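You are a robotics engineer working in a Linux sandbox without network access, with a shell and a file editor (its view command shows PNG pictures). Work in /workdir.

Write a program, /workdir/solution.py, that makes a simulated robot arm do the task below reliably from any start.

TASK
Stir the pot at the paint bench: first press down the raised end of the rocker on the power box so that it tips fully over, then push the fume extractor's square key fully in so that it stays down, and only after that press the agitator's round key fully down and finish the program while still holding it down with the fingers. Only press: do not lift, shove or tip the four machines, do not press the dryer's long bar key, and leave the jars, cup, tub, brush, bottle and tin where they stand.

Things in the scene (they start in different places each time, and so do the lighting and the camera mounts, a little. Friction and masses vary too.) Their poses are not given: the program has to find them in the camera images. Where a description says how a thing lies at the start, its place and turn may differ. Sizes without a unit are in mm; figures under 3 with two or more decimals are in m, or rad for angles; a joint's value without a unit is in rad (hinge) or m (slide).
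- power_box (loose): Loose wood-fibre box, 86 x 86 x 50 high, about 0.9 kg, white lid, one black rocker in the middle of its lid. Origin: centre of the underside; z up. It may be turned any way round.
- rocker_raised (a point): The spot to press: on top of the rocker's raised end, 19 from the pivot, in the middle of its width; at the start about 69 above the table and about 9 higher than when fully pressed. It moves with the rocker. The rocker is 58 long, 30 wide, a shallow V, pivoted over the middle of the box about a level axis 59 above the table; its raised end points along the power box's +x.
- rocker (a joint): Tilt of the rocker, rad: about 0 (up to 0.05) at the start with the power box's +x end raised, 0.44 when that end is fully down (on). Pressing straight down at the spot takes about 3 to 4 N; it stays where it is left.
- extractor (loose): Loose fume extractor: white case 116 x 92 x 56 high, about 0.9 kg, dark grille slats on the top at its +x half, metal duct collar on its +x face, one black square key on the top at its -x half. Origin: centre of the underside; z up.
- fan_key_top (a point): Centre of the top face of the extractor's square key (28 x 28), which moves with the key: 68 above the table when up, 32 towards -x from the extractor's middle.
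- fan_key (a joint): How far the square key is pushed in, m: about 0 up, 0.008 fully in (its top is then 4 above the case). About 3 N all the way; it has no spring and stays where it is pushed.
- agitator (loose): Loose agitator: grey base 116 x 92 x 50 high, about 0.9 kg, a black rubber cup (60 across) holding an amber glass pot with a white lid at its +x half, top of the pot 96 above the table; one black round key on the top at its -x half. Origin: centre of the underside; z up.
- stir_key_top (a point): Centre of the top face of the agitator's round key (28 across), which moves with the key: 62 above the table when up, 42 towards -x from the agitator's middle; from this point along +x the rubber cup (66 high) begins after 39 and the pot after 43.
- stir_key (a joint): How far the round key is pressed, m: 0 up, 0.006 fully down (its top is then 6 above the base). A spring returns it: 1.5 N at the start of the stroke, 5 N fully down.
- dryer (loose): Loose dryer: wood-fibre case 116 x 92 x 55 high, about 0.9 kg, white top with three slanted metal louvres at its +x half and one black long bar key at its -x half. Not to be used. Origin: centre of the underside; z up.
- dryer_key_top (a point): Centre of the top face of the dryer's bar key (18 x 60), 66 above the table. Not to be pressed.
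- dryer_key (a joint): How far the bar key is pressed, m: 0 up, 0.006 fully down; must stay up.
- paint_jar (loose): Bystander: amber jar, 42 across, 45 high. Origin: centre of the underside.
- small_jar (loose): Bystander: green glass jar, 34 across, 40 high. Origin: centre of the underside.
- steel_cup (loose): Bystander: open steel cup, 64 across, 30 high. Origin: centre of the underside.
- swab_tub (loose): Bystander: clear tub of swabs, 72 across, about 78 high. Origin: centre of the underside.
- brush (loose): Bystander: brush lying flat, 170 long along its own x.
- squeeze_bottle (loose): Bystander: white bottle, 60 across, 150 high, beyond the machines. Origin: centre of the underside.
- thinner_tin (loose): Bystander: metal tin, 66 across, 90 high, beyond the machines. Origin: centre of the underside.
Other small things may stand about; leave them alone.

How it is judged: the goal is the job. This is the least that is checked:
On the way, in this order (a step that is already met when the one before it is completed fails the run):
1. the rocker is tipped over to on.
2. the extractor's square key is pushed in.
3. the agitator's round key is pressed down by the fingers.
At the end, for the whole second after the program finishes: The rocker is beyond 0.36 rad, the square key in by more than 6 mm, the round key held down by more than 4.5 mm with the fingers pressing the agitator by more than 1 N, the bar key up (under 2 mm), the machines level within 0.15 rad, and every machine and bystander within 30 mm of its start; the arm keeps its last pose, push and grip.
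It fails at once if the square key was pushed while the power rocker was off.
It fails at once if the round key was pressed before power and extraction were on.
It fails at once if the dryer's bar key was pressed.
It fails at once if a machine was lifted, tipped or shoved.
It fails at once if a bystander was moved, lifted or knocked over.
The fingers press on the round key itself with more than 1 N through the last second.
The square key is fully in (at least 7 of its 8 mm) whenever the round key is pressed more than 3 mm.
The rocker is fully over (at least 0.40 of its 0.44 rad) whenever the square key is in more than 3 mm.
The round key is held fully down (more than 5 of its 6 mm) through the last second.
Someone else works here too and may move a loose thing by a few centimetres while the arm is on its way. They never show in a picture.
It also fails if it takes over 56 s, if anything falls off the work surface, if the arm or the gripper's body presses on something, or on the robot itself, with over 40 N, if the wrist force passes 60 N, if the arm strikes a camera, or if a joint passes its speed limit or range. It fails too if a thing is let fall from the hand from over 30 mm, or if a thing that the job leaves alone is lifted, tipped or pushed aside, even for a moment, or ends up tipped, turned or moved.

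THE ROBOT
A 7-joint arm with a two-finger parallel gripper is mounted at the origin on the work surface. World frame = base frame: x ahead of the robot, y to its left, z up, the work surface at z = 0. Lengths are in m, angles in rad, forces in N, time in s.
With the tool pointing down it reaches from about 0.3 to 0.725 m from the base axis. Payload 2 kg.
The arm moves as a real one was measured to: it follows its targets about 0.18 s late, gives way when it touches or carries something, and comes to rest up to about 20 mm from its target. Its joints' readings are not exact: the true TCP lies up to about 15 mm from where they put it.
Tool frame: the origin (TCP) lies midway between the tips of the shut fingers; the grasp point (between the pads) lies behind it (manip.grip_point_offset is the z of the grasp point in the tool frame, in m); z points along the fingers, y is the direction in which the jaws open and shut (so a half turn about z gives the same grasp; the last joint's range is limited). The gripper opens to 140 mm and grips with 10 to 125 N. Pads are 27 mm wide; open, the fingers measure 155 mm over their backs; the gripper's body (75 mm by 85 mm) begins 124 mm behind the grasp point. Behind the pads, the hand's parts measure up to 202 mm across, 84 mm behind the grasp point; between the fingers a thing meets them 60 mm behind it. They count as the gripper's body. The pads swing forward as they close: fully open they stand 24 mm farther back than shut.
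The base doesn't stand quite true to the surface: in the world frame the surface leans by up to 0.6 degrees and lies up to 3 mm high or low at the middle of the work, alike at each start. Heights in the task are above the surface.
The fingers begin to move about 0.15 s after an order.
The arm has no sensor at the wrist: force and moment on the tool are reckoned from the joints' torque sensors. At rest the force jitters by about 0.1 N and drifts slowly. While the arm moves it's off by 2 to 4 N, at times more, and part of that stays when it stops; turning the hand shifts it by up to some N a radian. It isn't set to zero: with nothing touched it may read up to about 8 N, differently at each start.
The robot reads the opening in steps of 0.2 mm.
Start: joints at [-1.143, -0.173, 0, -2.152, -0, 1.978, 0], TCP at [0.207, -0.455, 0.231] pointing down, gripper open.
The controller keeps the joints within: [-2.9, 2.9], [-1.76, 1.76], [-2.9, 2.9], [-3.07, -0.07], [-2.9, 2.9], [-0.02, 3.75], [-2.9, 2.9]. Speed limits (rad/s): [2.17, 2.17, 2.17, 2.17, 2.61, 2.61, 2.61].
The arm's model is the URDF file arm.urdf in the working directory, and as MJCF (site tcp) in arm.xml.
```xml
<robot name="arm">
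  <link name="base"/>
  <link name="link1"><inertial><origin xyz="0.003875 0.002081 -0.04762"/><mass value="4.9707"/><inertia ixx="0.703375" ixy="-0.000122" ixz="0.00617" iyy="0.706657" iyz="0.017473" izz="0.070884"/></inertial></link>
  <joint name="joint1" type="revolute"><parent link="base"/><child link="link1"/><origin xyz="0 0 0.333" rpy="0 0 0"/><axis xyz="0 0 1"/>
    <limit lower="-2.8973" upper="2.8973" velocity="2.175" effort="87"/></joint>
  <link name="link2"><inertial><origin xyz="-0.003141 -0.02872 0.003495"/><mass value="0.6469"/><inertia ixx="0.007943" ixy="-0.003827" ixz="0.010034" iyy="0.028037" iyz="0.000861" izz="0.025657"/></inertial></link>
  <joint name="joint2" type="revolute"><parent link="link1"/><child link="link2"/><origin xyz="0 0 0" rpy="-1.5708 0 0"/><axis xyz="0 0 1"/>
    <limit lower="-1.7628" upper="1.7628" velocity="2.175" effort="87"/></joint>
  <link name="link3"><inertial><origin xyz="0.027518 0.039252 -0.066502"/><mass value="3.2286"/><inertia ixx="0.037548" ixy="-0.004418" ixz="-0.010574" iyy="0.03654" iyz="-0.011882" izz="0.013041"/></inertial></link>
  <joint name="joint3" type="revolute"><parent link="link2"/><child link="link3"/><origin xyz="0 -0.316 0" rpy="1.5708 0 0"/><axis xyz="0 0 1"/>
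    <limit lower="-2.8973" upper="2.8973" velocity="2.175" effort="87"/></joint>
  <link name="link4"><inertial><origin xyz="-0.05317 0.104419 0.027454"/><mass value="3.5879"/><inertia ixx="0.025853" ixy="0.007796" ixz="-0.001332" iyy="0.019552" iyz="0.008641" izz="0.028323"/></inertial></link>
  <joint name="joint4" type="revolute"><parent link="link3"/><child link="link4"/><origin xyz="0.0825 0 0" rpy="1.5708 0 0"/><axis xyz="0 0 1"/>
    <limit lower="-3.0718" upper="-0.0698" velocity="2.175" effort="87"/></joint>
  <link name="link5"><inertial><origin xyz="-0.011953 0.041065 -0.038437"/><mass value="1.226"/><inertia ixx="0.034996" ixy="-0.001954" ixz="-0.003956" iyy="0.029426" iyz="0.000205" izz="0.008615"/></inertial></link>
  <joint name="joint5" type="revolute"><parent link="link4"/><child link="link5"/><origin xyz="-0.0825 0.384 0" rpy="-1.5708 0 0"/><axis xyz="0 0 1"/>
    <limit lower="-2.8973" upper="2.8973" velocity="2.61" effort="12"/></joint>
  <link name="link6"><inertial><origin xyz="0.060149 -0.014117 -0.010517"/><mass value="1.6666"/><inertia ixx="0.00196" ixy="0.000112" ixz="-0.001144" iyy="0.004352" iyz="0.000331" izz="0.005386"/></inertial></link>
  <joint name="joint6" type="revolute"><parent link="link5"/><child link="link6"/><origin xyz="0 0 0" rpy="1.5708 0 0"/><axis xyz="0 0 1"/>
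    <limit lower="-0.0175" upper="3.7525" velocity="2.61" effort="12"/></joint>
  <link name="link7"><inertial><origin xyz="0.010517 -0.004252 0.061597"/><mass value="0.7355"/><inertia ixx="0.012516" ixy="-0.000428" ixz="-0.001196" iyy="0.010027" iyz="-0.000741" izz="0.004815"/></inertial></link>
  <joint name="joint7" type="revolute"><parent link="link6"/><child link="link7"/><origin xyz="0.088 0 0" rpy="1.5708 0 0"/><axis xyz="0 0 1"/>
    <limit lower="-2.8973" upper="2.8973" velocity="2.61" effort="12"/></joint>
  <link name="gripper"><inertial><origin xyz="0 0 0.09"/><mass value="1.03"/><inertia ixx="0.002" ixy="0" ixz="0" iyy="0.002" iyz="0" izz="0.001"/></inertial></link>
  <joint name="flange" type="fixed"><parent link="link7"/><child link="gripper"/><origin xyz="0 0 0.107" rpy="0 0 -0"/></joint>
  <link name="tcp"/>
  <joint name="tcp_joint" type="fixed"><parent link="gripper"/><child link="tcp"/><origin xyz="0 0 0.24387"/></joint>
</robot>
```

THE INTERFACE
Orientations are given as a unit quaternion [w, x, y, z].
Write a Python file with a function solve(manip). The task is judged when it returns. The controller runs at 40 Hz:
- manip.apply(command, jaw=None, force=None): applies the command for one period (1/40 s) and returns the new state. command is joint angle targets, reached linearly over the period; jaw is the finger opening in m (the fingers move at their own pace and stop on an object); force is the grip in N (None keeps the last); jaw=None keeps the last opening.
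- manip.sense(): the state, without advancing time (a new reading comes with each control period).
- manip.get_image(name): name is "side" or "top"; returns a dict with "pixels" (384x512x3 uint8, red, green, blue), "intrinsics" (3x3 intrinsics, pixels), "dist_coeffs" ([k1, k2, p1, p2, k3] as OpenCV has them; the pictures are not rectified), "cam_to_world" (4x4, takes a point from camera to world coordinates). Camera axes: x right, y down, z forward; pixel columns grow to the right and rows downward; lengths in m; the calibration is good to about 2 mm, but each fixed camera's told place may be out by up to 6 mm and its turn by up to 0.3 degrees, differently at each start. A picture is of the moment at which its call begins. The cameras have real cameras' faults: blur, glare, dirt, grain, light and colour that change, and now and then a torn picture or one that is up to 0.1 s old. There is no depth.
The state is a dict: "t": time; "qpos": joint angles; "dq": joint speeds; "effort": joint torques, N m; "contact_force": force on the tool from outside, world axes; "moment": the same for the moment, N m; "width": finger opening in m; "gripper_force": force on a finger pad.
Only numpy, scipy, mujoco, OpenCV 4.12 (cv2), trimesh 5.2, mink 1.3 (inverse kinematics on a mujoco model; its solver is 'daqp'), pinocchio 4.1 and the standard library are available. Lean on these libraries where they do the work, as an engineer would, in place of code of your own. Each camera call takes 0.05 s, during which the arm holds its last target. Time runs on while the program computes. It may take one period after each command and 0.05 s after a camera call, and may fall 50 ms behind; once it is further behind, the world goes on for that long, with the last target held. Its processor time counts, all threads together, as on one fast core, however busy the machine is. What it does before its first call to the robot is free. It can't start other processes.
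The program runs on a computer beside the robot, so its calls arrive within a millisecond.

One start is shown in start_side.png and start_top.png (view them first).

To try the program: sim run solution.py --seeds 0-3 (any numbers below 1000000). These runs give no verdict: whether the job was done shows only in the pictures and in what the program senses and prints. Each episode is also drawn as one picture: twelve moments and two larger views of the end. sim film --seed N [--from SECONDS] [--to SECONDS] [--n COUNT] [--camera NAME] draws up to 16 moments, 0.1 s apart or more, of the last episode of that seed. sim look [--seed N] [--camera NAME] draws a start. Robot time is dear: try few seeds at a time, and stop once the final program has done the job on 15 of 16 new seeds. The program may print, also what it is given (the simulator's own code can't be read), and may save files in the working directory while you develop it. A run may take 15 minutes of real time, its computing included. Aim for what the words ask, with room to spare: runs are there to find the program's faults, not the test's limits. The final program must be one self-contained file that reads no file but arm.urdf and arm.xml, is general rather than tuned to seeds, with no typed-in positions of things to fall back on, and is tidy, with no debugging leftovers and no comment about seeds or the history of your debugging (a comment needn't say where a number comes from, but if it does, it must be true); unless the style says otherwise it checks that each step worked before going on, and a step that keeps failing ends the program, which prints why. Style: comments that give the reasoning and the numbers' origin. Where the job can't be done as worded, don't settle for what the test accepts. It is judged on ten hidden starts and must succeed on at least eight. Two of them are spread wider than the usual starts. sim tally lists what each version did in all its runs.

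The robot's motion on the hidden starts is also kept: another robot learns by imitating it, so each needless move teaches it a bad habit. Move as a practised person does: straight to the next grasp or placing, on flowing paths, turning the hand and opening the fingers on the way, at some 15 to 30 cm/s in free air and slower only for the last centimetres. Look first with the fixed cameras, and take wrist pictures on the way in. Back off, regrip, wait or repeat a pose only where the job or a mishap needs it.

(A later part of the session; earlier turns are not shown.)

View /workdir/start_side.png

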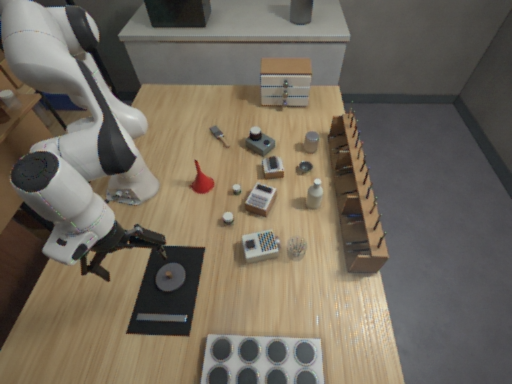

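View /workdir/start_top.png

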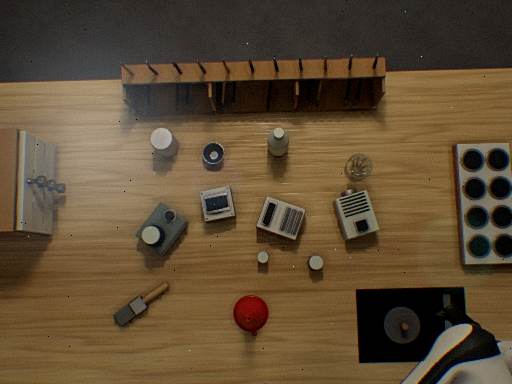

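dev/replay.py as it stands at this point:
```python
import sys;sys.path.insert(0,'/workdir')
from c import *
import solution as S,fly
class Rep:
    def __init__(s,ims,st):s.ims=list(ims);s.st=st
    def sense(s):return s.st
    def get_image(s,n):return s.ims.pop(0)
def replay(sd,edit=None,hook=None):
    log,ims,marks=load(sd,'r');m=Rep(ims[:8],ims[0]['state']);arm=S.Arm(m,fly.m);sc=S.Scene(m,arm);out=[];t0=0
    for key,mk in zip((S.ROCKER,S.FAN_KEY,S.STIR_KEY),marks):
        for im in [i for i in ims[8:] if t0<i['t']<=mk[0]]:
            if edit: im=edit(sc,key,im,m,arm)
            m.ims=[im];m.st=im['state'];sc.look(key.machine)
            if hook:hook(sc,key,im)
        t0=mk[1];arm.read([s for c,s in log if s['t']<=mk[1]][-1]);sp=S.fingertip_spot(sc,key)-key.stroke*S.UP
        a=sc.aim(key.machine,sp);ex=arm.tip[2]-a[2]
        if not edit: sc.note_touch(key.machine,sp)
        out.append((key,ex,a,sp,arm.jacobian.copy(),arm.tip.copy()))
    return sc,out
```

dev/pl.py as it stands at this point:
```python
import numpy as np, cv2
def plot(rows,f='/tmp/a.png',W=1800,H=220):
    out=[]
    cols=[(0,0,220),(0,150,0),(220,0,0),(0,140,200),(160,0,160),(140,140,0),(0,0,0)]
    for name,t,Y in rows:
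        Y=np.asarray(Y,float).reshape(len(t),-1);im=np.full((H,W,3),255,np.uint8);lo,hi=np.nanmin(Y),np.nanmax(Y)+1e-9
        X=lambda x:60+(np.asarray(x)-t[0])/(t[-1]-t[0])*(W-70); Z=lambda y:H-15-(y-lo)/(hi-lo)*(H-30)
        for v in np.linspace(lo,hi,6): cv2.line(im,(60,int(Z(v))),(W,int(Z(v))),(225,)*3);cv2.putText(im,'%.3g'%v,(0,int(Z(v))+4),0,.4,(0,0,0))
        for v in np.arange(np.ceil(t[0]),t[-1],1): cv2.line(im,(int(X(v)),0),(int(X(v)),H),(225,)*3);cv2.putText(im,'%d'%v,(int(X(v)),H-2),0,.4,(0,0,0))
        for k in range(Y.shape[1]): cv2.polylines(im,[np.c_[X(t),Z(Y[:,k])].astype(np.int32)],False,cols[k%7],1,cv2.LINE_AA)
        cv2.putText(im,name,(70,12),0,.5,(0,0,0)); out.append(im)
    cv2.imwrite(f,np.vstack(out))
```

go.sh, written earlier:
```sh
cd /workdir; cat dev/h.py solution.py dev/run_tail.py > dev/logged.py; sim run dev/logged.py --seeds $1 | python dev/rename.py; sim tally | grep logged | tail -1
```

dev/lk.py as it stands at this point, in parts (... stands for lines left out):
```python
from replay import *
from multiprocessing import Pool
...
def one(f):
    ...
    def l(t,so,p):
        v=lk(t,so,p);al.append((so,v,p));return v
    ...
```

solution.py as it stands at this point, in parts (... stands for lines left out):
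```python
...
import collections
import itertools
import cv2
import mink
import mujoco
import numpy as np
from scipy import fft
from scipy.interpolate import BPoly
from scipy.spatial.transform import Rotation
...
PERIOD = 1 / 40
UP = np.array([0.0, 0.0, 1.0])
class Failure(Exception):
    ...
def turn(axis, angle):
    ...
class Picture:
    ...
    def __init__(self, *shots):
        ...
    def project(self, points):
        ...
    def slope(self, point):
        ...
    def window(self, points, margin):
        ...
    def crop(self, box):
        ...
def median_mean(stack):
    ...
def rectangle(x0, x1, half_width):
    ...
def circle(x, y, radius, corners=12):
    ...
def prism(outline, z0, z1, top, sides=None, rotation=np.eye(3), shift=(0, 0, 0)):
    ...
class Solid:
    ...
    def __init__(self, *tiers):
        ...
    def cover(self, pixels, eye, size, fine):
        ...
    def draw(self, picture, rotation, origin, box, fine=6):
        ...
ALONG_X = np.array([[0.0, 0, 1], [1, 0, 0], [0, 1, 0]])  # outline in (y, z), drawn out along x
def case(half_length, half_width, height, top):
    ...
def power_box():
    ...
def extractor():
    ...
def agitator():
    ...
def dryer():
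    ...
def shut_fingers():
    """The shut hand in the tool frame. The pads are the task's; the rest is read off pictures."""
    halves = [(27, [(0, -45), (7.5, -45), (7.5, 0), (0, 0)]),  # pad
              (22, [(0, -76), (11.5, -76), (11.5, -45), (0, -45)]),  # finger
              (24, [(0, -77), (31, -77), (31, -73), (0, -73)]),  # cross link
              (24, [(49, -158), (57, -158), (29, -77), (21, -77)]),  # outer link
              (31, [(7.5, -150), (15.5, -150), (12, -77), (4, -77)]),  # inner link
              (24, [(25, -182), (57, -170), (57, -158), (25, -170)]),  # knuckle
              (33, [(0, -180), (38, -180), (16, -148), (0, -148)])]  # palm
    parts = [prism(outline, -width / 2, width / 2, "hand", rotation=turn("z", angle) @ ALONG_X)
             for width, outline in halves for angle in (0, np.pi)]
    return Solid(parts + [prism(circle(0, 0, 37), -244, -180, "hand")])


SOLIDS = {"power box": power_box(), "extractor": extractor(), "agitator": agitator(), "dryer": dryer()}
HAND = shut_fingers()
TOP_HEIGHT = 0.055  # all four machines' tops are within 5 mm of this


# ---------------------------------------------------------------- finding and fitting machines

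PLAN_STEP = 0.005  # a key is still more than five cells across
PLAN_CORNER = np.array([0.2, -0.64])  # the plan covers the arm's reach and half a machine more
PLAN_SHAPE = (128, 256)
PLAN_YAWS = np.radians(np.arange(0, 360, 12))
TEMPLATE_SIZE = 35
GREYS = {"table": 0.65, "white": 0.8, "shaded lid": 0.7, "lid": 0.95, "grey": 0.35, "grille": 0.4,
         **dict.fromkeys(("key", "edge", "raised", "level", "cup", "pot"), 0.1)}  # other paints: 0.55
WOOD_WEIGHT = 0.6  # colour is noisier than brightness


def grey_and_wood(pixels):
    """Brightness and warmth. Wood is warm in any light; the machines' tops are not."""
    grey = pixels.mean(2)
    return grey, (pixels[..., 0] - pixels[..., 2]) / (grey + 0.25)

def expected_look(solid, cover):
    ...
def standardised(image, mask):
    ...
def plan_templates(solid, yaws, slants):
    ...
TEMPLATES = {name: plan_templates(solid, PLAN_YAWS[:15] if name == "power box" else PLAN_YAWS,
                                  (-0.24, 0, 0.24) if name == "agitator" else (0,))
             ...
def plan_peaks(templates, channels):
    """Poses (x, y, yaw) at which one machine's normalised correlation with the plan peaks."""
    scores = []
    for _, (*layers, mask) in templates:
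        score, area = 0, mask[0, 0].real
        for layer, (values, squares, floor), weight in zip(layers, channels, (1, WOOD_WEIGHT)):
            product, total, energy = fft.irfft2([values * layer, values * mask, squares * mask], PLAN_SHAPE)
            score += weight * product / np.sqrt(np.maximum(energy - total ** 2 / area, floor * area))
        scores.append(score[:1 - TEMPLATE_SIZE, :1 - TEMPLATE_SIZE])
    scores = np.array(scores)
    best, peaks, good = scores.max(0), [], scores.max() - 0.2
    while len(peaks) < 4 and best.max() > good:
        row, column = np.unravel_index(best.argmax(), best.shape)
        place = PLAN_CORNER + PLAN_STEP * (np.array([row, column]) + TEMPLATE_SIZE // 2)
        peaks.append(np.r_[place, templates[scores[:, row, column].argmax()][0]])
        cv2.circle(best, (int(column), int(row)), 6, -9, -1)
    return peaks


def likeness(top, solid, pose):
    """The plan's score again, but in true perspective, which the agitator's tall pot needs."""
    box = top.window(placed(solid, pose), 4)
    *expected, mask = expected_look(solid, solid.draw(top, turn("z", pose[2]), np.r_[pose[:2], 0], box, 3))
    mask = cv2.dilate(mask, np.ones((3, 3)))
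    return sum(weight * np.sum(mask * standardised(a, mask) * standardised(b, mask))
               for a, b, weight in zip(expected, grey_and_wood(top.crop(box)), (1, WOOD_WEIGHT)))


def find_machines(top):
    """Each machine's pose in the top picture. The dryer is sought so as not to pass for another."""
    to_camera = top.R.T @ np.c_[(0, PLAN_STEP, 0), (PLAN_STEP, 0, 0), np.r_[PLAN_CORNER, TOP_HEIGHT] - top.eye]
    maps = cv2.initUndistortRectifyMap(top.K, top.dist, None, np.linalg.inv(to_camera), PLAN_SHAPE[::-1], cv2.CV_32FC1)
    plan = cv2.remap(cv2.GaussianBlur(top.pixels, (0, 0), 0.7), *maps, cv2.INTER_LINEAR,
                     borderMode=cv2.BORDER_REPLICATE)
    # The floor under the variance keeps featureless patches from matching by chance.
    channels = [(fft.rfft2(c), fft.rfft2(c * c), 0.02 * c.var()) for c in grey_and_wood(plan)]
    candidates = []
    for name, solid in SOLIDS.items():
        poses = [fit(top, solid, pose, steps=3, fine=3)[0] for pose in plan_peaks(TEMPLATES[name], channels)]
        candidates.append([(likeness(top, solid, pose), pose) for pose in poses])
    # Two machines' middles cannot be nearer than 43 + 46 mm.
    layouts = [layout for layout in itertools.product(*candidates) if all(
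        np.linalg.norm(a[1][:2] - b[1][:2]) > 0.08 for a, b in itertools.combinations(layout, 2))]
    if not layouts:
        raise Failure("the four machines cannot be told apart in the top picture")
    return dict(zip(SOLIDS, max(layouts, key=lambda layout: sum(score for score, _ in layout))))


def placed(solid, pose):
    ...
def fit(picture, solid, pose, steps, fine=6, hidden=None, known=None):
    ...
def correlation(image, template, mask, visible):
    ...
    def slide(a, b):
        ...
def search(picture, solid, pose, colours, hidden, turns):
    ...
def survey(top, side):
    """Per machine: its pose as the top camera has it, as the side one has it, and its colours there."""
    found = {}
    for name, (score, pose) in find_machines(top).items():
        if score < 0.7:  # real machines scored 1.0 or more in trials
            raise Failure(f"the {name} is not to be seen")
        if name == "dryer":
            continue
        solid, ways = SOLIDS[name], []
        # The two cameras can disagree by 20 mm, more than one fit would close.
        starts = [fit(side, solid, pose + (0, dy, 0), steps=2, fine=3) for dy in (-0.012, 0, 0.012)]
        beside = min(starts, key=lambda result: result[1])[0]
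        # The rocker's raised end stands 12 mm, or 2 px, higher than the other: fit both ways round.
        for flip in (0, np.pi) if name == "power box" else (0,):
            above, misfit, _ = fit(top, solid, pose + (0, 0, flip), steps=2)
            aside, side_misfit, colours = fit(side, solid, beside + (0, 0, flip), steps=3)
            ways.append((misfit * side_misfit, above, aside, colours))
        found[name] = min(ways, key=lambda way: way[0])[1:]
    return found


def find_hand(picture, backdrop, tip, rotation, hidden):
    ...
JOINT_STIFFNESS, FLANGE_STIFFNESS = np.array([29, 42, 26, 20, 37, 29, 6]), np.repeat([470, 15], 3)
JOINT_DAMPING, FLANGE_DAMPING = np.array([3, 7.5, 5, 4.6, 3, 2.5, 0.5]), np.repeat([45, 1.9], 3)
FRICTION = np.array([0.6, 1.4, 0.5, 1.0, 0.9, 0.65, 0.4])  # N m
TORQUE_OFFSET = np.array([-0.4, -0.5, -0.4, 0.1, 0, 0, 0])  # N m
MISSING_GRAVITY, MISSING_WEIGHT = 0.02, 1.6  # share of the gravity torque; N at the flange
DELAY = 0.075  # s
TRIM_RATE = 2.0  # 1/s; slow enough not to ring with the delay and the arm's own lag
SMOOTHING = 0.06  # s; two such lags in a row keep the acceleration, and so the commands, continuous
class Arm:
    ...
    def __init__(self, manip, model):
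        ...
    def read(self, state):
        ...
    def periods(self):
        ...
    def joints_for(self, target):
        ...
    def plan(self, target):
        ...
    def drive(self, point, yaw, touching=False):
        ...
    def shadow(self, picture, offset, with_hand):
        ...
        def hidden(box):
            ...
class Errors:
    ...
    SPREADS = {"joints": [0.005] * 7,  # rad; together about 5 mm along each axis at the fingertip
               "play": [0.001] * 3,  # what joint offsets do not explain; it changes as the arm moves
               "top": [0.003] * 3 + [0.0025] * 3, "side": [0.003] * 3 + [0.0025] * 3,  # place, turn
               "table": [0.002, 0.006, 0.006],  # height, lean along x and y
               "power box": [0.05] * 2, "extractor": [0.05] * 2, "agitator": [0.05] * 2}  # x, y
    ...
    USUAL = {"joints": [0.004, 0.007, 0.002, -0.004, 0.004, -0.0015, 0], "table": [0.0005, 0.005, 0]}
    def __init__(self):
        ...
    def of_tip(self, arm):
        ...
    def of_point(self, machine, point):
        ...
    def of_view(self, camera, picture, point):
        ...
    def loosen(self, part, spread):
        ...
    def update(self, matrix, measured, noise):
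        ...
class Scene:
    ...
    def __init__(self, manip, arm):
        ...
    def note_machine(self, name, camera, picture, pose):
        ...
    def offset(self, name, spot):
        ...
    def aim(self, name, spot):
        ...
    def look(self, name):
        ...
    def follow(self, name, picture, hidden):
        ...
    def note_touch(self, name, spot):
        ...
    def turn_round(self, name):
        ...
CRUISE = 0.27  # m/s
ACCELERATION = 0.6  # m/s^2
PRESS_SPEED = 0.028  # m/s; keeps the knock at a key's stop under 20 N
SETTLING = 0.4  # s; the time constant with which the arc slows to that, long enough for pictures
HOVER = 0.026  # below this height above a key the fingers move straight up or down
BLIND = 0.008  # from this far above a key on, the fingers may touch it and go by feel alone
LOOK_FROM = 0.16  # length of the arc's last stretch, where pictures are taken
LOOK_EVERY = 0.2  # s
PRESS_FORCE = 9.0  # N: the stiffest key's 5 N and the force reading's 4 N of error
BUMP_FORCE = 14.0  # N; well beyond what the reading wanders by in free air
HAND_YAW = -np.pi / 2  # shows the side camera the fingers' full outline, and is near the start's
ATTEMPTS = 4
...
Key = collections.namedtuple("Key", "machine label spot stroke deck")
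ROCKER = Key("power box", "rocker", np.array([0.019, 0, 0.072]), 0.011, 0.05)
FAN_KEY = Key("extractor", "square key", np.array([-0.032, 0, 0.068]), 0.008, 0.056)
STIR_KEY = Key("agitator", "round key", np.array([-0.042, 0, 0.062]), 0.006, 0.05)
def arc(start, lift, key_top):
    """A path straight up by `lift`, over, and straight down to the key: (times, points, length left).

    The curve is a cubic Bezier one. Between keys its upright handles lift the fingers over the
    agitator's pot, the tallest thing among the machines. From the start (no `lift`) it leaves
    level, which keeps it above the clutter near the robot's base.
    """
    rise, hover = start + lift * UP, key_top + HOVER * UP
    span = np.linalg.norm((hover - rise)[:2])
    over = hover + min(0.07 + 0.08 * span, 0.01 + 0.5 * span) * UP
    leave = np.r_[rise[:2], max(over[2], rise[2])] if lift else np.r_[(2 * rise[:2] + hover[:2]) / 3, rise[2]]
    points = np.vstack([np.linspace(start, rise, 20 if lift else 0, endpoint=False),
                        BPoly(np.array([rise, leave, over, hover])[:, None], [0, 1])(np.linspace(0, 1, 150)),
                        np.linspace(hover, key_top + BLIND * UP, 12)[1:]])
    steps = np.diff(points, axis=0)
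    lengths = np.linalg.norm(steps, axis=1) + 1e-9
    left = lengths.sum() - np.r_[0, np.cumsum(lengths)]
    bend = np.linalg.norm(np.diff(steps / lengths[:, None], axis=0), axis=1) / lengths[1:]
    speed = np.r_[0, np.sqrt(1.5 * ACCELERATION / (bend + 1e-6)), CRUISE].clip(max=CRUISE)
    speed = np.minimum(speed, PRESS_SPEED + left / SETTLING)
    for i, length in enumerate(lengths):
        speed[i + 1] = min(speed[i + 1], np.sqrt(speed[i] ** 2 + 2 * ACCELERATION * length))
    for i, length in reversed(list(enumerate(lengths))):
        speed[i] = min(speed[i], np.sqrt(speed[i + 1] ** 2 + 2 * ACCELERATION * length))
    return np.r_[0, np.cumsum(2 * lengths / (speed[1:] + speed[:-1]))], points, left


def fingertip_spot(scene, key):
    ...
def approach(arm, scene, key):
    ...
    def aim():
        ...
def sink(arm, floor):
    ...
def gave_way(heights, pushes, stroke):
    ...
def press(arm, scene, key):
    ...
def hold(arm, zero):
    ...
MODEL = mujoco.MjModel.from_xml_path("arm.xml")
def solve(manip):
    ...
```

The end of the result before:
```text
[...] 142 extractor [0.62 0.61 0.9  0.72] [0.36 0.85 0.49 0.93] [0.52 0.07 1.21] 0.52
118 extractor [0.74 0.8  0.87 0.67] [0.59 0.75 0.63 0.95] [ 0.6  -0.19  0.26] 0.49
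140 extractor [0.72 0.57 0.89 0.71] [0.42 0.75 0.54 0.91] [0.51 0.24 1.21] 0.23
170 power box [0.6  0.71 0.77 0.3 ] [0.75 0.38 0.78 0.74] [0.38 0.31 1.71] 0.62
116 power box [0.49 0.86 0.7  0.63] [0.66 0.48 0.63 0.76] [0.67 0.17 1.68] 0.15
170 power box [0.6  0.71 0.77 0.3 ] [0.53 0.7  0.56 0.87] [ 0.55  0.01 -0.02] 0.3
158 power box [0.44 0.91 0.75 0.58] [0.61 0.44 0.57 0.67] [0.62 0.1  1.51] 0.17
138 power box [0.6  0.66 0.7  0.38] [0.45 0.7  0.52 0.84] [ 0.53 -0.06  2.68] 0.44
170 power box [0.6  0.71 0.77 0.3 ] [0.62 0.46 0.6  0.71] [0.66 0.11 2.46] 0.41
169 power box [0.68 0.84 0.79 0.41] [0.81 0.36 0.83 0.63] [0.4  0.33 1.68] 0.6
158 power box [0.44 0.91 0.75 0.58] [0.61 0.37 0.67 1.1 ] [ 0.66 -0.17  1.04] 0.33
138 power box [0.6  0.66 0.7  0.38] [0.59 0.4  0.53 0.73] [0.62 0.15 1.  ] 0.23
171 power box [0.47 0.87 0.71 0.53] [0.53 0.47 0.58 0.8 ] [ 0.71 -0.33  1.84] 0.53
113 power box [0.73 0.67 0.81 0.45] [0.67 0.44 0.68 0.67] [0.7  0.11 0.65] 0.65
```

```bash
cd /workdir; cat > /tmp/ed.py <<'E'
s=open('solution.py').read()
def rep(a,b):
    global s
    assert s.count(a)==1,a
    s=s.replace(a,b)
rep("WOOD_WEIGHT = 0.6  # colour is noisier than brightness\n","")
rep("for layer, (values, squares, floor), weight in zip(layers, channels, (1, WOOD_WEIGHT)):","for layer, (values, squares, floor) in zip(layers, channels):")
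rep("score += weight * product","score += product")
rep("scores.max() - 0.2","scores.max() - 0.25")
rep('''    return sum(weight * np.sum(mask * standardised(a, mask) * standardised(b, mask))
               for a, b, weight in zip(expected, grey_and_wood(top.crop(box)), (1, WOOD_WEIGHT)))''','''    return sum(np.sum(mask * standardised(a, mask) * standardised(b, mask))
               for a, b in zip(expected, grey_and_wood(top.crop(box))))''')
rep('''        poses = [fit(top, solid, pose, steps=3, fine=3)[0] for pose in plan_peaks(TEMPLATES[name], channels)]
        candidates.append([(likeness(top, solid, pose), pose) for pose in poses])''','''        # Glare spoils a machine's likeness but hardly its misfit, which exposes a cup or a tin.
        fits = [fit(top, solid, pose, steps=3, fine=3) for pose in plan_peaks(TEMPLATES[name], channels)]
        candidates.append([(likeness(top, solid, pose) - misfit, pose) for pose, misfit, _ in fits])''')
rep('''        if score < 0.7:  # real machines scored 1.0 or more in trials
            raise Failure(f"the {name} is not to be seen")
        if name == "dryer":
            continue
''','''        if name == "dryer":
            continue
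        if score < 0.1:  # real machines scored 0.3 to 1.5 in trials
            raise Failure(f"the {name} is not to be seen")
''')
rep("min(0.07 + 0.08 * span, 0.01 + 0.5 * span)","min(0.01 + 0.5 * span, 0.07 + 0.12 * span, 0.125)")
rep('''agitator's pot, the tallest thing among the machines. From the start (no `lift`) it leaves
    level, which keeps it above the clutter near the robot's base.''','''agitator's pot (96 mm) on short hops and over the bottle (150 mm) on long ones. From the start
    (no `lift`) it leaves level, which keeps it above the clutter near the robot's base.''')
open('solution.py','w').write(s)
E
python /tmp/ed.py; sed -i 's/v=lk(t,so,p);al.append((so,v,p))/v=lk(t,so,p);al.append((so,v-S.fit(t,so,p,0,3)[1],p))/; s/<1:print/<.45:print/' dev/lk.py; cp /tmp/a.png /tmp/a0.png;cp /tmp/b.png /tmp/b0.png; OMP_NUM_THREADS=1 python dev/lk.py; sh dev/go.sh 20-27
```

```text
103 p 0.90(0.03) e 0.51       a 0.89       d 0.34      
110 p 1.29       e 0.83       a 1.22       d -0.01      
112 p 1.28       e 0.76       a 1.07       d 0.31      
113 p 0.96(0.44) e 0.87       a 1.18       d 0.40      
116 p 0.74(0.37) e 0.79       a 1.02       d 0.66      
129 p 1.27       e 0.34       a 0.62(-0.06) d 0.66      
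130 p 1.25       e 0.86       a 0.96       d 0.32      
138 p 0.88(0.26) e 0.78       a 1.07       d 0.64      
142 p 0.96       e 0.51(-0.03) a 1.19       d 0.98      
145 p 1.22       e 0.75       a 0.89       d 0.08      
146 p 1.07       e 0.85       a 1.14       d 0.31      
148 p 1.32       e 0.40       a 1.14       d 0.75      
149 p 1.07       e 0.53(-0.40) a 1.14       d 0.88      
165 p 1.24       e 0.55       a 1.31       d 0.43      
168 p 1.33       e 0.96       a 1.06       d 0.35      
170 p 1.01(0.39) e 0.84       a 1.22       d 0.90      
171 p 0.83       e 0.68       a 0.74(-0.07) d 0.90      
[[ 0.74  0.39 -0.47]
 [ 0.34  0.37 -0.44]
 [ 0.62  0.4  -0.48]
 [-0.01  0.39 -0.46]] [[1.39 0.7  0.43]
 [1.08 0.72 0.47]
 [1.42 0.68 0.44]
 [1.11 0.68 0.43]] [0.72720675 0.72493221 0.71931566 0.71818884]
seed 20: ran (16.17 s, 0.14 s of it while the program computed)
  peaks (forces smoothed over 0.04 s; joint_speed as a share of its limit): {'wrist_N': 13.41, 'joint_speed': 0.42}
  printed:
    survey done 0.5417 {'power box': [0.56, 0.43, 5.8], 'extractor': [0.62, -0.18, 4.53], 'agitator': [0.48, 0.2, 2.46]}
       (0.1,0.9) 0.80 (-0.3,-0.1) 0.80 (-0.2,0.1) 0.80 (-0.1,0.2) 0.79 (-0.3,-1.2) 0.77 (-0.0,0.2) 0.73
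       t 5.0 prof [2.9, 2.0, 2.2, 3.1, 3.0, 0.6, 0.6, 0.4, 0.7] err [ -1.1   0.7 -14.3] tip [-7.1  1.1 -8.7]
    rocker down, 11 N at its stop, +0.3 mm from the expected height
       (-0.0,-0.0) 0.83 (0.4,-0.5) 0.84 (-0.0,-0.5) 0.84 (-0.3,-4.9) 0.83 (-0.0,0.1) 0.83 (0.0,-0.6) 0.82 (-0.0,0.5) 0.74
       t 9.8 prof [2.3, 2.2, 2.3, 1.7, -0.4, -0.5, 0.1, 0.2, 0.5] err [ -0.3  -1.4 -14. ] tip [-3.2  7.7 -7.8]
    square key down, 11 N at its stop, -0.9 mm from the expected height
       (0.1,0.1) (-0.3,0.0) 0.93 (-0.0,0.1) 0.93 (0.0,-0.0) 0.93 (0.1,-0.0) 0.94 (0.0,-0.8) 0.95 (-0.0,0.0) 0.94
       t 13.7 prof [3.1, 1.5, 0.2, -0.9, -0.4, -0.3, -0.0, 0.0, 0.7] err [-0.7  1.4 -8.1] tip [-6.5  3.2 -5.8]
    round key down, 10 N at its stop, +1.1 mm from the expected height
    holding the round key with 11 N
seed 21: ran (16.9 s, 0.15 s of it while the program computed)
  peaks (forces smoothed over 0.04 s; joint_speed as a share of its limit): {'wrist_N': 13.01, 'joint_speed': 0.43}
  printed:
    survey done 0.55 {'power box': [0.49, 0.22, 1.19], 'extractor': [0.6, 0.36, 1.24], 'agitator': [0.65, -0.19, 4.29]}
       (0.3,-1.2) 0.93 (0.4,-0.5) 0.93 (-1.4,0.5) 0.93 (0.8,-0.5) 0.92 (0.3,-0.1) 0.92 (0.2,0.0) 0.92
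       t 4.3 prof [-0.7, -1.0, -0.7, -0.4, 0.2, 0.2, 0.3, 0.1, -0.1] err [-0.3  0.4 -9.7] tip [-4.8  3.8 -3.2]
    the rocker did not give way; stopped +4.3 mm from its lowest
    the power box has been moved by 5 mm
       (0.2,-0.3) 0.68 0.68 (0.1,-0.1) 0.68 0.68 (-0.0,-0.0) 0.69 0.69 (-0.0,-0.2) 0.70 0.70 (-0.0,-0.3) 0.69 0.69 (-0.1,-0.2) 0.69 0.69/0.71 (-0.1,-0.0) 0.67 0.67/0.71 (-0.0,-0.0) 0.68 0.68/0.72 (0.0,0.0) 0.68 0.68
       t 7.0 prof [2.9, 3.1, 3.8, 3.9, 3.7, 3.0, 0.0, -0.4, 0.3] err [ 0.7  2.6 -6.9] tip [-4.6  6.1 -5.8]
    rocker down, 10 N at its stop, -1.5 mm from the expected height
       (0.0,0.2) 0.92 (-0.1,0.1) 0.92 (-1.8,1.0) 0.92 (0.1,-0.0) 0.91 (-0.3,-0.8) 0.91 (0.2,0.1) 0.87 (0.1,0.1) 0.84
       t 10.1 prof [3.2, 3.0, 2.0, 1.4, -0.5, -0.9, -0.5, -0.0, 0.0] err [  0.5   0.3 -11.6] tip [-5.4  6.3 -5.8]
    square key down, 10 N at its stop, +2.3 mm from the expected height
       (0.1,0.2) 0.92 (-0.3,0.0) 0.91 (-0.5,-2.1) 0.91 (-0.2,0.2) 0.91 (-0.2,0.2) 0.81 (-0.1,0.4) 0.72 (0.1,-0.4) 0.73
       t 14.3 prof [3.6, 3.0, 1.0, 0.2, 0.4, -0.1, -0.1, -0.1, 0.2] err [ -0.   -0.8 -12.1] tip [-2.1 10.  -7.1]
    round key down, 10 N at its stop, +0.9 mm from the expected height
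    holding the round key with 11 N
seed 22: ran (14.79 s, 0.27 s of it while the program computed)
  peaks (forces smoothed over 0.04 s; joint_speed as a share of its limit): {'wrist_N': 11.93, 'joint_speed': 0.29}
  printed:
    survey done 0.6667 {'power box': [0.64, -0.03, 3.15], 'extractor': [0.41, -0.39, 0.79], 'agitator': [0.48, 0.1, 3.74]}
       (-0.7,-1.1) 0.90 (-2.4,0.6) 0.90 (0.5,-0.0) 0.90 (0.5,0.2) 0.89 (0.2,0.4) 0.89 (0.1,0.3) 0.89
       t 3.9 prof [4.5, 3.9, 3.7, 4.0, 4.1, 1.6, 1.4, 1.0, 0.7] err [ 2.6  0.7 -9.1] tip [-4.8  6.3 -5.1]
    rocker down, 10 N at its stop, +1.5 mm from the expected height
       (0.1,0.1) 0.92 (-0.6,0.2) 0.89 (2.9,-4.7) 0.92 (-0.9,0.9) 0.91 (-0.5,0.3) 0.90 (-0.1,0.3) 0.86 (-0.2,0.2) 0.85
       t 8.0 prof [3.1, 2.7, 2.4, 2.2, 0.5, 0.3, 0.3, -0.0, 0.0] err [-0.1 -0.1 -8.1] tip [-1.5  7.1 -5.3]
    square key down, 10 N at its stop, +0.9 mm from the expected height
       (-0.2,0.2) 0.95 (0.2,-0.2) 0.92 (0.2,-0.2) 0.95 (0.0,-0.2) 0.95 (0.1,-0.3) 0.87 (-0.0,-0.1) 0.82 (-0.0,-0.1) 0.78
       t 12.3 prof [4.2, 3.1, 1.6, 0.8, 0.4, 0.4, 0.3, -0.1, -0.0] err [-0.1  0.5 -8.7] tip [-6.1  3.8 -4.7]
    round key down, 11 N at its stop, +0.9 mm from the expected height
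    holding the round key with 12 N
seed 23: ran (16.07 s, 0.19 s of it while the program computed)
  peaks (forces smoothed over 0.04 s; joint_speed as a share of its limit): {'wrist_N': 13.23, 'joint_speed': 0.31}
  printed:
    survey done 0.5917 {'power box': [0.61, 0.12, 3.99], 'extractor': [0.51, 0.44, 4.76], 'agitator': [0.58, -0.33, 3.76]}
       (-0.9,0.3) 0.97 (-0.5,0.4) 0.97 (-0.3,0.0) 0.97 (-0.2,0.2) 0.97 (-0.2,-0.8) 0.96 (0.1,0.3) 0.94
       t 4.1 prof [3.0, 2.8, 3.0, 3.0, 2.6, -0.0, -0.8, -0.6, -0.2] err [  1.7   1.3 -10.1] tip [-7.2  3.8 -7.2]
    rocker down, 9 N at its stop, -1.7 mm from the expected height
       (0.0,0.5) (-0.1,0.2) 0.80 (-0.1,-0.1) 0.81 (0.5,0.1) 0.82 (-0.4,-0.4) 0.83 (-0.2,-0.0) 0.81 (-0.1,0.3) 0.76
       t 8.1 prof [1.9, 2.1, 2.5, 1.7, -0.5, 0.2, 0.2, 0.0, 0.1] err [ -0.2   0.6 -14.8] tip [-8.2 -0.5 -6.8]
    square key down, 11 N at its stop, +1.2 mm from the expected height
       (-0.0,-0.1) 0.94 (0.2,0.2) 0.93 (0.0,0.2) 0.94 (-0.0,0.3) 0.94 (-0.2,0.3) 0.94 (-0.1,0.4) 0.92 (-0.1,0.1) 0.91
       t 13.5 prof [3.0, 2.3, 0.9, -0.6, -0.8, -0.4, -0.3, 0.1, None] err [  0.4  -0.  -12. ] tip [-3.   5.1 -7.3]
    round key down, 10 N at its stop, +1.4 mm from the expected height
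    holding the round key with 11 N
seed 24: ran (15.56 s, 0.21 s of it while the program computed)
  peaks (forces smoothed over 0.04 s; joint_speed as a share of its limit): {'wrist_N': 13.39, 'joint_speed': 0.36}
  printed:
    survey done 0.6083 {'power box': [0.52, 0.41, 2.32], 'extractor': [0.44, -0.24, 1.88], 'agitator': [0.64, -0.16, 1.65]}
       (-1.0,-0.6) 0.90 (-0.1,0.5) 0.91 (0.0,0.1) 0.90 (0.0,0.3) 0.91 (0.2,-0.2) 0.86 (0.2,-0.3) 0.81
       t 5.0 prof [2.3, 1.6, 1.8, 1.5, 1.0, -0.7, -0.8, -0.5, -0.2] err [ 1.8 -1.5 -9.9] tip [-8.5  2.  -6. ]
    rocker down, 9 N at its stop, +1.7 mm from the expected height
       (0.2,0.3) 0.81 (-0.4,-0.1) 0.67 0.67 (-0.0,-0.0) 0.77 (0.1,-2.8) 0.86 (-0.0,0.4) 0.89 (0.0,0.2) 0.88 (-0.0,0.2) 0.88
       t 10.1 prof [3.6, 3.7, 3.3, 1.5, 0.3, 0.5, 0.5, -0.0, 0.0] err [-0.3 -0.4 -7.7] tip [-3.8  7.1 -5.8]
    square key down, 12 N at its stop, +1.3 mm from the expected height
       (-0.0,-0.1) 0.90 (0.2,-0.2) 0.89 (0.2,-0.1) 0.90 (0.3,-0.2) 0.81 (-0.6,-0.4) 0.82 (0.4,0.2) 0.79 (0.2,-0.0)
       t 13.1 prof [4.7, 2.7, 1.8, 1.1, 0.7, 0.8, 0.5, -0.2, -0.3] err [ 0.4 -0.1 -9.1] tip [-4.3  8.2 -7.4]
    round key down, 10 N at its stop, +1.4 mm from the expected height
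    holding the round key with 11 N
seed 25: ran (12.95 s, 0.12 s of it while the program computed)
  peaks (forces smoothed over 0.04 s; joint_speed as a share of its limit): {'wrist_N': 12.76, 'joint_speed': 0.31}
  printed:
    survey done 0.525 {'power box': [0.51, -0.04, 0.63], 'extractor': [0.51, 0.29, 3.94], 'agitator': [0.58, 0.13, 3.01]}
       (-0.6,-1.4) 0.96 (-0.1,0.3) 0.96 (0.0,-0.2) 0.96 (-0.0,0.2) 0.96 (-0.0,0.1) 0.96 (-0.1,-0.1) 0.93
       t 3.5 prof [5.5, 3.9, 3.5, 3.0, 2.3, 0.3, 0.4, 0.5, 0.1] err [-2.1 -1.3 -8.9] tip [-5.7  6.5 -4.8]
    rocker down, 11 N at its stop, +1.2 mm from the expected height
       (-0.1,0.3) (0.4,0.0) 0.84 (0.2,0.2) 0.86 (0.1,0.1) 0.87 (0.1,-0.0) 0.87 (0.1,-0.0) 0.86 (0.1,0.1) 0.85
       t 7.2 prof [2.2, 2.4, 2.2, 1.5, -0.8, -0.3, 0.2, 0.1, 0.1] err [ -0.3   0.9 -12.5] tip [-7.2  2.6 -6.6]
    square key down, 10 N at its stop, -0.3 mm from the expected height
       (0.0,-0.2) 0.92 (-0.0,-0.2) 0.92 (-0.1,-0.2) 0.93 (-1.9,-3.9) 0.94 (-0.3,-1.5) 0.94 (0.1,0.4) 0.93 (0.1,0.2) 0.91
       t 10.4 prof [4.1, 2.7, 1.3, -0.4, -1.1, -0.9, -0.8, 0.1, 0.1] err [ 0.3 -1.1 -9.6] tip [-6.5  5.4 -6.2]
    round key down, 10 N at its stop, +1.0 mm from the expected height
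    holding the round key with 11 N
seed 26: ran (13.72 s, 0.24 s of it while the program computed)
  peaks (forces smoothed over 0.04 s; joint_speed as a share of its limit): {'wrist_N': 14.65, 'joint_speed': 0.37}
  printed:
    survey done 0.6417 {'power box': [0.44, 0.1, 3.45], 'extractor': [0.39, -0.4, 5.71], 'agitator': [0.49, -0.17, 2.61]}
       (-1.1,-0.5) 0.97 (-0.2,0.1) 0.97 (-0.1,-0.1) 0.97 (-0.8,-0.8) 0.96 (0.1,-0.0) 0.95 (0.0,-0.1) 0.94
       t 3.8 prof [4.0, 3.7, 3.3, 2.7, 2.5, -0.3, -0.3, -0.5, -0.2] err [ 2.2  0.6 -5.9] tip [-7.   3.7 -3.9]
    rocker down, 11 N at its stop, +0.5 mm from the expected height
       (0.0,0.1) 0.88 (-0.2,0.2) 0.87 (0.6,-3.2) 0.82 (-0.2,0.8) 0.88 (-0.4,0.6) 0.84 (-0.1,-0.3) 0.82 (-0.0,-0.1) 0.80
       t 7.9 prof [3.0, 3.0, 2.9, 0.5, 0.5, 0.4, 0.0, -0.0, 0.7] err [-0.2 -0.3 -8.7] tip [-1.5  8.3 -4.9]
    square key down, 11 N at its stop, +2.2 mm from the expected height
       (0.2,0.1) 0.96 (0.3,0.1) 0.92 (0.2,0.3) 0.62 0.62 (0.1,0.3) 0.88 (-0.1,0.1) 0.91 (-0.0,0.1) 0.92 (-0.0,0.2) 0.92
       t 11.1 prof [2.0, 1.5, -0.0, -2.1, -1.7, -1.0, -0.5, 0.2, -0.1] err [  0.5   1.  -11.8] tip [-4.2  6.5 -7.2]
    round key down, 11 N at its stop, -0.2 mm from the expected height
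    holding the round key with 12 N
seed 27: ran (15.95 s, 0.23 s of it while the program computed)
  peaks (forces smoothed over 0.04 s; joint_speed as a share of its limit): {'wrist_N': 13.38, 'joint_speed': 0.33}
  printed:
    survey done 0.625 {'power box': [0.52, 0.18, 4.74], 'extractor': [0.43, -0.31, 1.29], 'agitator': [0.57, 0.33, 3.2]}
       (0.1,-0.2) 0.94 (-2.6,1.7) 0.94 (0.8,-0.6) 0.93 (0.5,-0.2) 0.93 (0.2,0.1) 0.92 (0.1,0.0) 0.88
       t 4.1 prof [4.1, 3.7, 3.4, 3.0, 3.0, 0.6, 0.1, 0.0, 0.2] err [ 0.   2.6 -7.7] tip [-5.3  2.1 -5.3]
    rocker down, 11 N at its stop, +0.1 mm from the expected height
       (-0.2,-0.0) 0.90 (-0.1,-0.6) 0.92 (0.9,-3.1) 0.90 (0.6,-3.0) 0.92 (-0.1,0.2) 0.92 (-0.1,0.2) 0.90 (-0.1,-0.1) 0.85
       t 8.4 prof [2.6, 2.8, 1.8, -1.4, -1.1, -0.6, -0.5, 0.0, -0.0] err [-0.3 -0.4 -8.4] tip [-2.   6.7 -5.1]
    square key down, 11 N at its stop, -0.8 mm from the expected height
       (-0.1,-0.2) 0.93 (0.1,0.3) 0.90 (-0.1,-0.1) 0.92 (-0.1,0.0) 0.87 (-0.1,0.0) 0.86 (-0.1,-1.1) 0.90 (-0.0,0.4) 0.89
       t 13.4 prof [3.1, 1.8, 0.7, -0.8, -0.7, -0.0, 0.0, None, None] err [  0.5   0.1 -13.1] tip [-6.1  2.4 -5.9]
    round key down, 11 N at its stop, +3.2 mm from the expected height
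    holding the round key with 11 N
seed 20 drawn, picture: /workdir/pics/film_34_20.png
seed 21 drawn, picture: /workdir/pics/film_34_21.png
seed 22 drawn, picture: /workdir/pics/film_34_22.png
seed 23 drawn, picture: /workdir/pics/film_34_23.png
seed 24 drawn, picture: /workdir/pics/film_34_24.png
seed 25 drawn, picture: /workdir/pics/film_34_25.png
seed 26 drawn, picture: /workdir/pics/film_34_26.png
seed 27 drawn, picture: /workdir/pics/film_34_27.png
8 run
version 7, dev/logged.py: 8 runs, on seeds 20-27; peak wrist force 15 N, highest fall 0 mm, largest shift of a thing to be left alone 0 mm
```

```bash
cd /workdir; cat > dev/gw.py <<'E'
from replay import *
import pl
rows=[];st=[]
for sd in map(int,sys.argv[1:]):
    log,ims,marks=load(sd,'r');txt=f'{sd}'
    for k,(t0,t1,h,p) in enumerate(marks):
        L=[l for l in log if t0<l[1]['t']<=t1];e=np.array([fly.fk(s['qpos'])[0][2]-fly.fk(c)[0][2] for c,s in L])*1e3
        stroke=([.011]*(len(marks)-2)+[.008,.006])[k];ab=h-h[-1];ri=(ab>.001)&(ab<.6*stroke);fr=np.where(ab>stroke+.001)[0][-6:]
        txt+=f' | {np.median(p[ri])-np.median(p[fr]):5.1f} N {np.median(e[ri])-np.median(e[fr]):5.1f} mm n{len(fr)}'
        if k==0 and sd in(20,21,24,22): rows.append((str(sd),np.arange(len(h))*.025,np.c_[p,ab*1e3,e-e[0]]))
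    print(txt)
pl.plot(rows,W=1000,H=260)
E
python dev/gw.py 0 1 2 3 4 5 20 21 22 23 24 25 26 27
cat > dev/dirs.py <<'E'
from replay import *
from solution import prism,circle,case,Solid,rectangle,turn,ALONG_X
from multiprocessing import Pool
np.set_printoptions(suppress=True,linewidth=200)
TRUE={0:.16,1:1.22,2:4.5,3:5.1,4:3.81,5:6.02,20:5.8,21:1.19+np.pi,22:3.15,23:3.99,24:2.32,25:.63,26:3.45,27:4.74,6:1.257+np.pi,7:2.1+np.pi,8:1.014+np.pi,10:2.607}
if __name__=='__main__':
  D=[]
  for sd,y in TRUE.items():
    log,ims,marks=load(sd,'r' if sd not in(6,7,8,10) else 'p');top,side=(S.Picture(*[i for i in ims[:8] if i['name']==n]) for n in('top','side'));a,b,_=S.survey(top,side)['power box']
    f=(0,0,np.pi*(np.cos(a[2]-y)<0));a,b=a+f,b+f;aft=None
    if sd not in(6,7,8,10):
        L=[]
        for im in ims[8:]:
            if im['t']>marks[-3][1]+.6:
                pic=S.Picture(im);arm=S.Arm(Rep([],im['state']),fly.m);box=pic.window(S.placed(S.SOLIDS['power box'],b),3)
                if arm.shadow(pic,np.zeros(3),True)(box).sum()==0:L.append(im)
        if len(L)>=4:aft=S.Picture(*L[-4:])
    D.append((sd,top,a,side,b,aft))
  pickle.dump(D,open('/tmp/dirs.pkl','wb'));so=S.SOLIDS['power box'];R=[]
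  for sd,top,a,side,b,aft in D:
    m=lambda p,q:np.log(S.fit(p,so,q+(0,0,np.pi),3)[1]/S.fit(p,so,q,3)[1])
    print(sd,round(m(top,a),2),round(m(side,b),2),aft and round(m(aft,b+(0,0,np.pi)),2))
    if sd in(21,1,2,5,3,26):
      L=[]
      for p,q in((top,a),(side,b)):
        box=p.window(S.placed(so,q),2);I=p.crop(box);g=240/np.percentile(I,99);L.append(I*g)
        for f in(0,np.pi):
            z,_,c=S.fit(p,so,q+(0,0,f),3);L.append(so.draw(p,turn('z',z[2]),np.r_[z[:2],0],box)@c*g)
      R.append(np.hstack([cv2.resize(np.float32(x),(260,260),interpolation=cv2.INTER_CUBIC) for x in L]))
  cv2.imwrite('/tmp/b.png',np.clip(np.vstack(R),0,255).astype(np.uint8)[...,::-1])
E
OMP_NUM_THREADS=1 python dev/dirs.py
```

View /tmp/a.png

View /tmp/b.png

```text
0 |   2.2 N   5.7 mm n6 |   4.0 N   5.6 mm n6 |   4.1 N   4.8 mm n6
1 |   3.3 N   4.4 mm n6 |   3.4 N   3.8 mm n6 |   3.0 N   4.4 mm n6
2 |   3.8 N   5.6 mm n4 |   3.5 N   4.8 mm n6 |   3.4 N   4.9 mm n6
3 |   4.1 N   5.6 mm n5 |   3.1 N   4.7 mm n6 |   3.4 N   4.9 mm n6
4 |   3.7 N   5.2 mm n6 |   3.0 N   4.5 mm n6 |   3.0 N   3.9 mm n6
5 |   2.5 N   5.5 mm n6 |   4.0 N   5.5 mm n6 |   3.4 N   4.2 mm n6
20 |   1.6 N   5.1 mm n6 |   2.6 N   5.6 mm n6 |   3.6 N   4.3 mm n6
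21 |  -1.1 N   0.1 mm n6 |   3.0 N   5.0 mm n6 |   4.1 N   5.2 mm n6 |   3.2 N   4.8 mm n6
22 |   2.5 N   4.3 mm n6 |   2.4 N   5.0 mm n6 |   3.6 N   3.8 mm n6
23 |   3.6 N   4.6 mm n6 |   2.1 N   5.6 mm n6 |   3.7 N   5.3 mm n6
24 |   2.7 N   7.6 mm n6 |   3.3 N   4.9 mm n6 |   3.1 N   4.7 mm n6
25 |   3.7 N   5.0 mm n6 |   2.7 N   5.4 mm n6 |   4.8 N   4.6 mm n6
26 |   4.2 N   3.0 mm n6 |   2.6 N   4.7 mm n6 |   3.8 N   5.1 mm n6
27 |   3.6 N   5.1 mm n6 |   3.4 N   4.6 mm n6 |   3.3 N   6.2 mm n6
0 0.02 0.13 0.17
1 0.13 0.06 0.04
2 0.02 0.04 0.25
3 -0.01 0.05 0.31
4 0.05 0.23 0.12
5 0.02 0.04 None
20 0.1 0.3 None
21 -0.01 -0.01 0.4
22 -0.0 0.12 0.32
23 0.01 0.21 0.44
24 -0.03 0.14 0.1
25 -0.02 0.44 0.35
26 0.05 0.37 0.17
27 0.04 0.18 0.19
6 0.03 0.57 None
7 0.01 0.39 None
8 0.01 0.29 None
10 0.08 0.28 None
```

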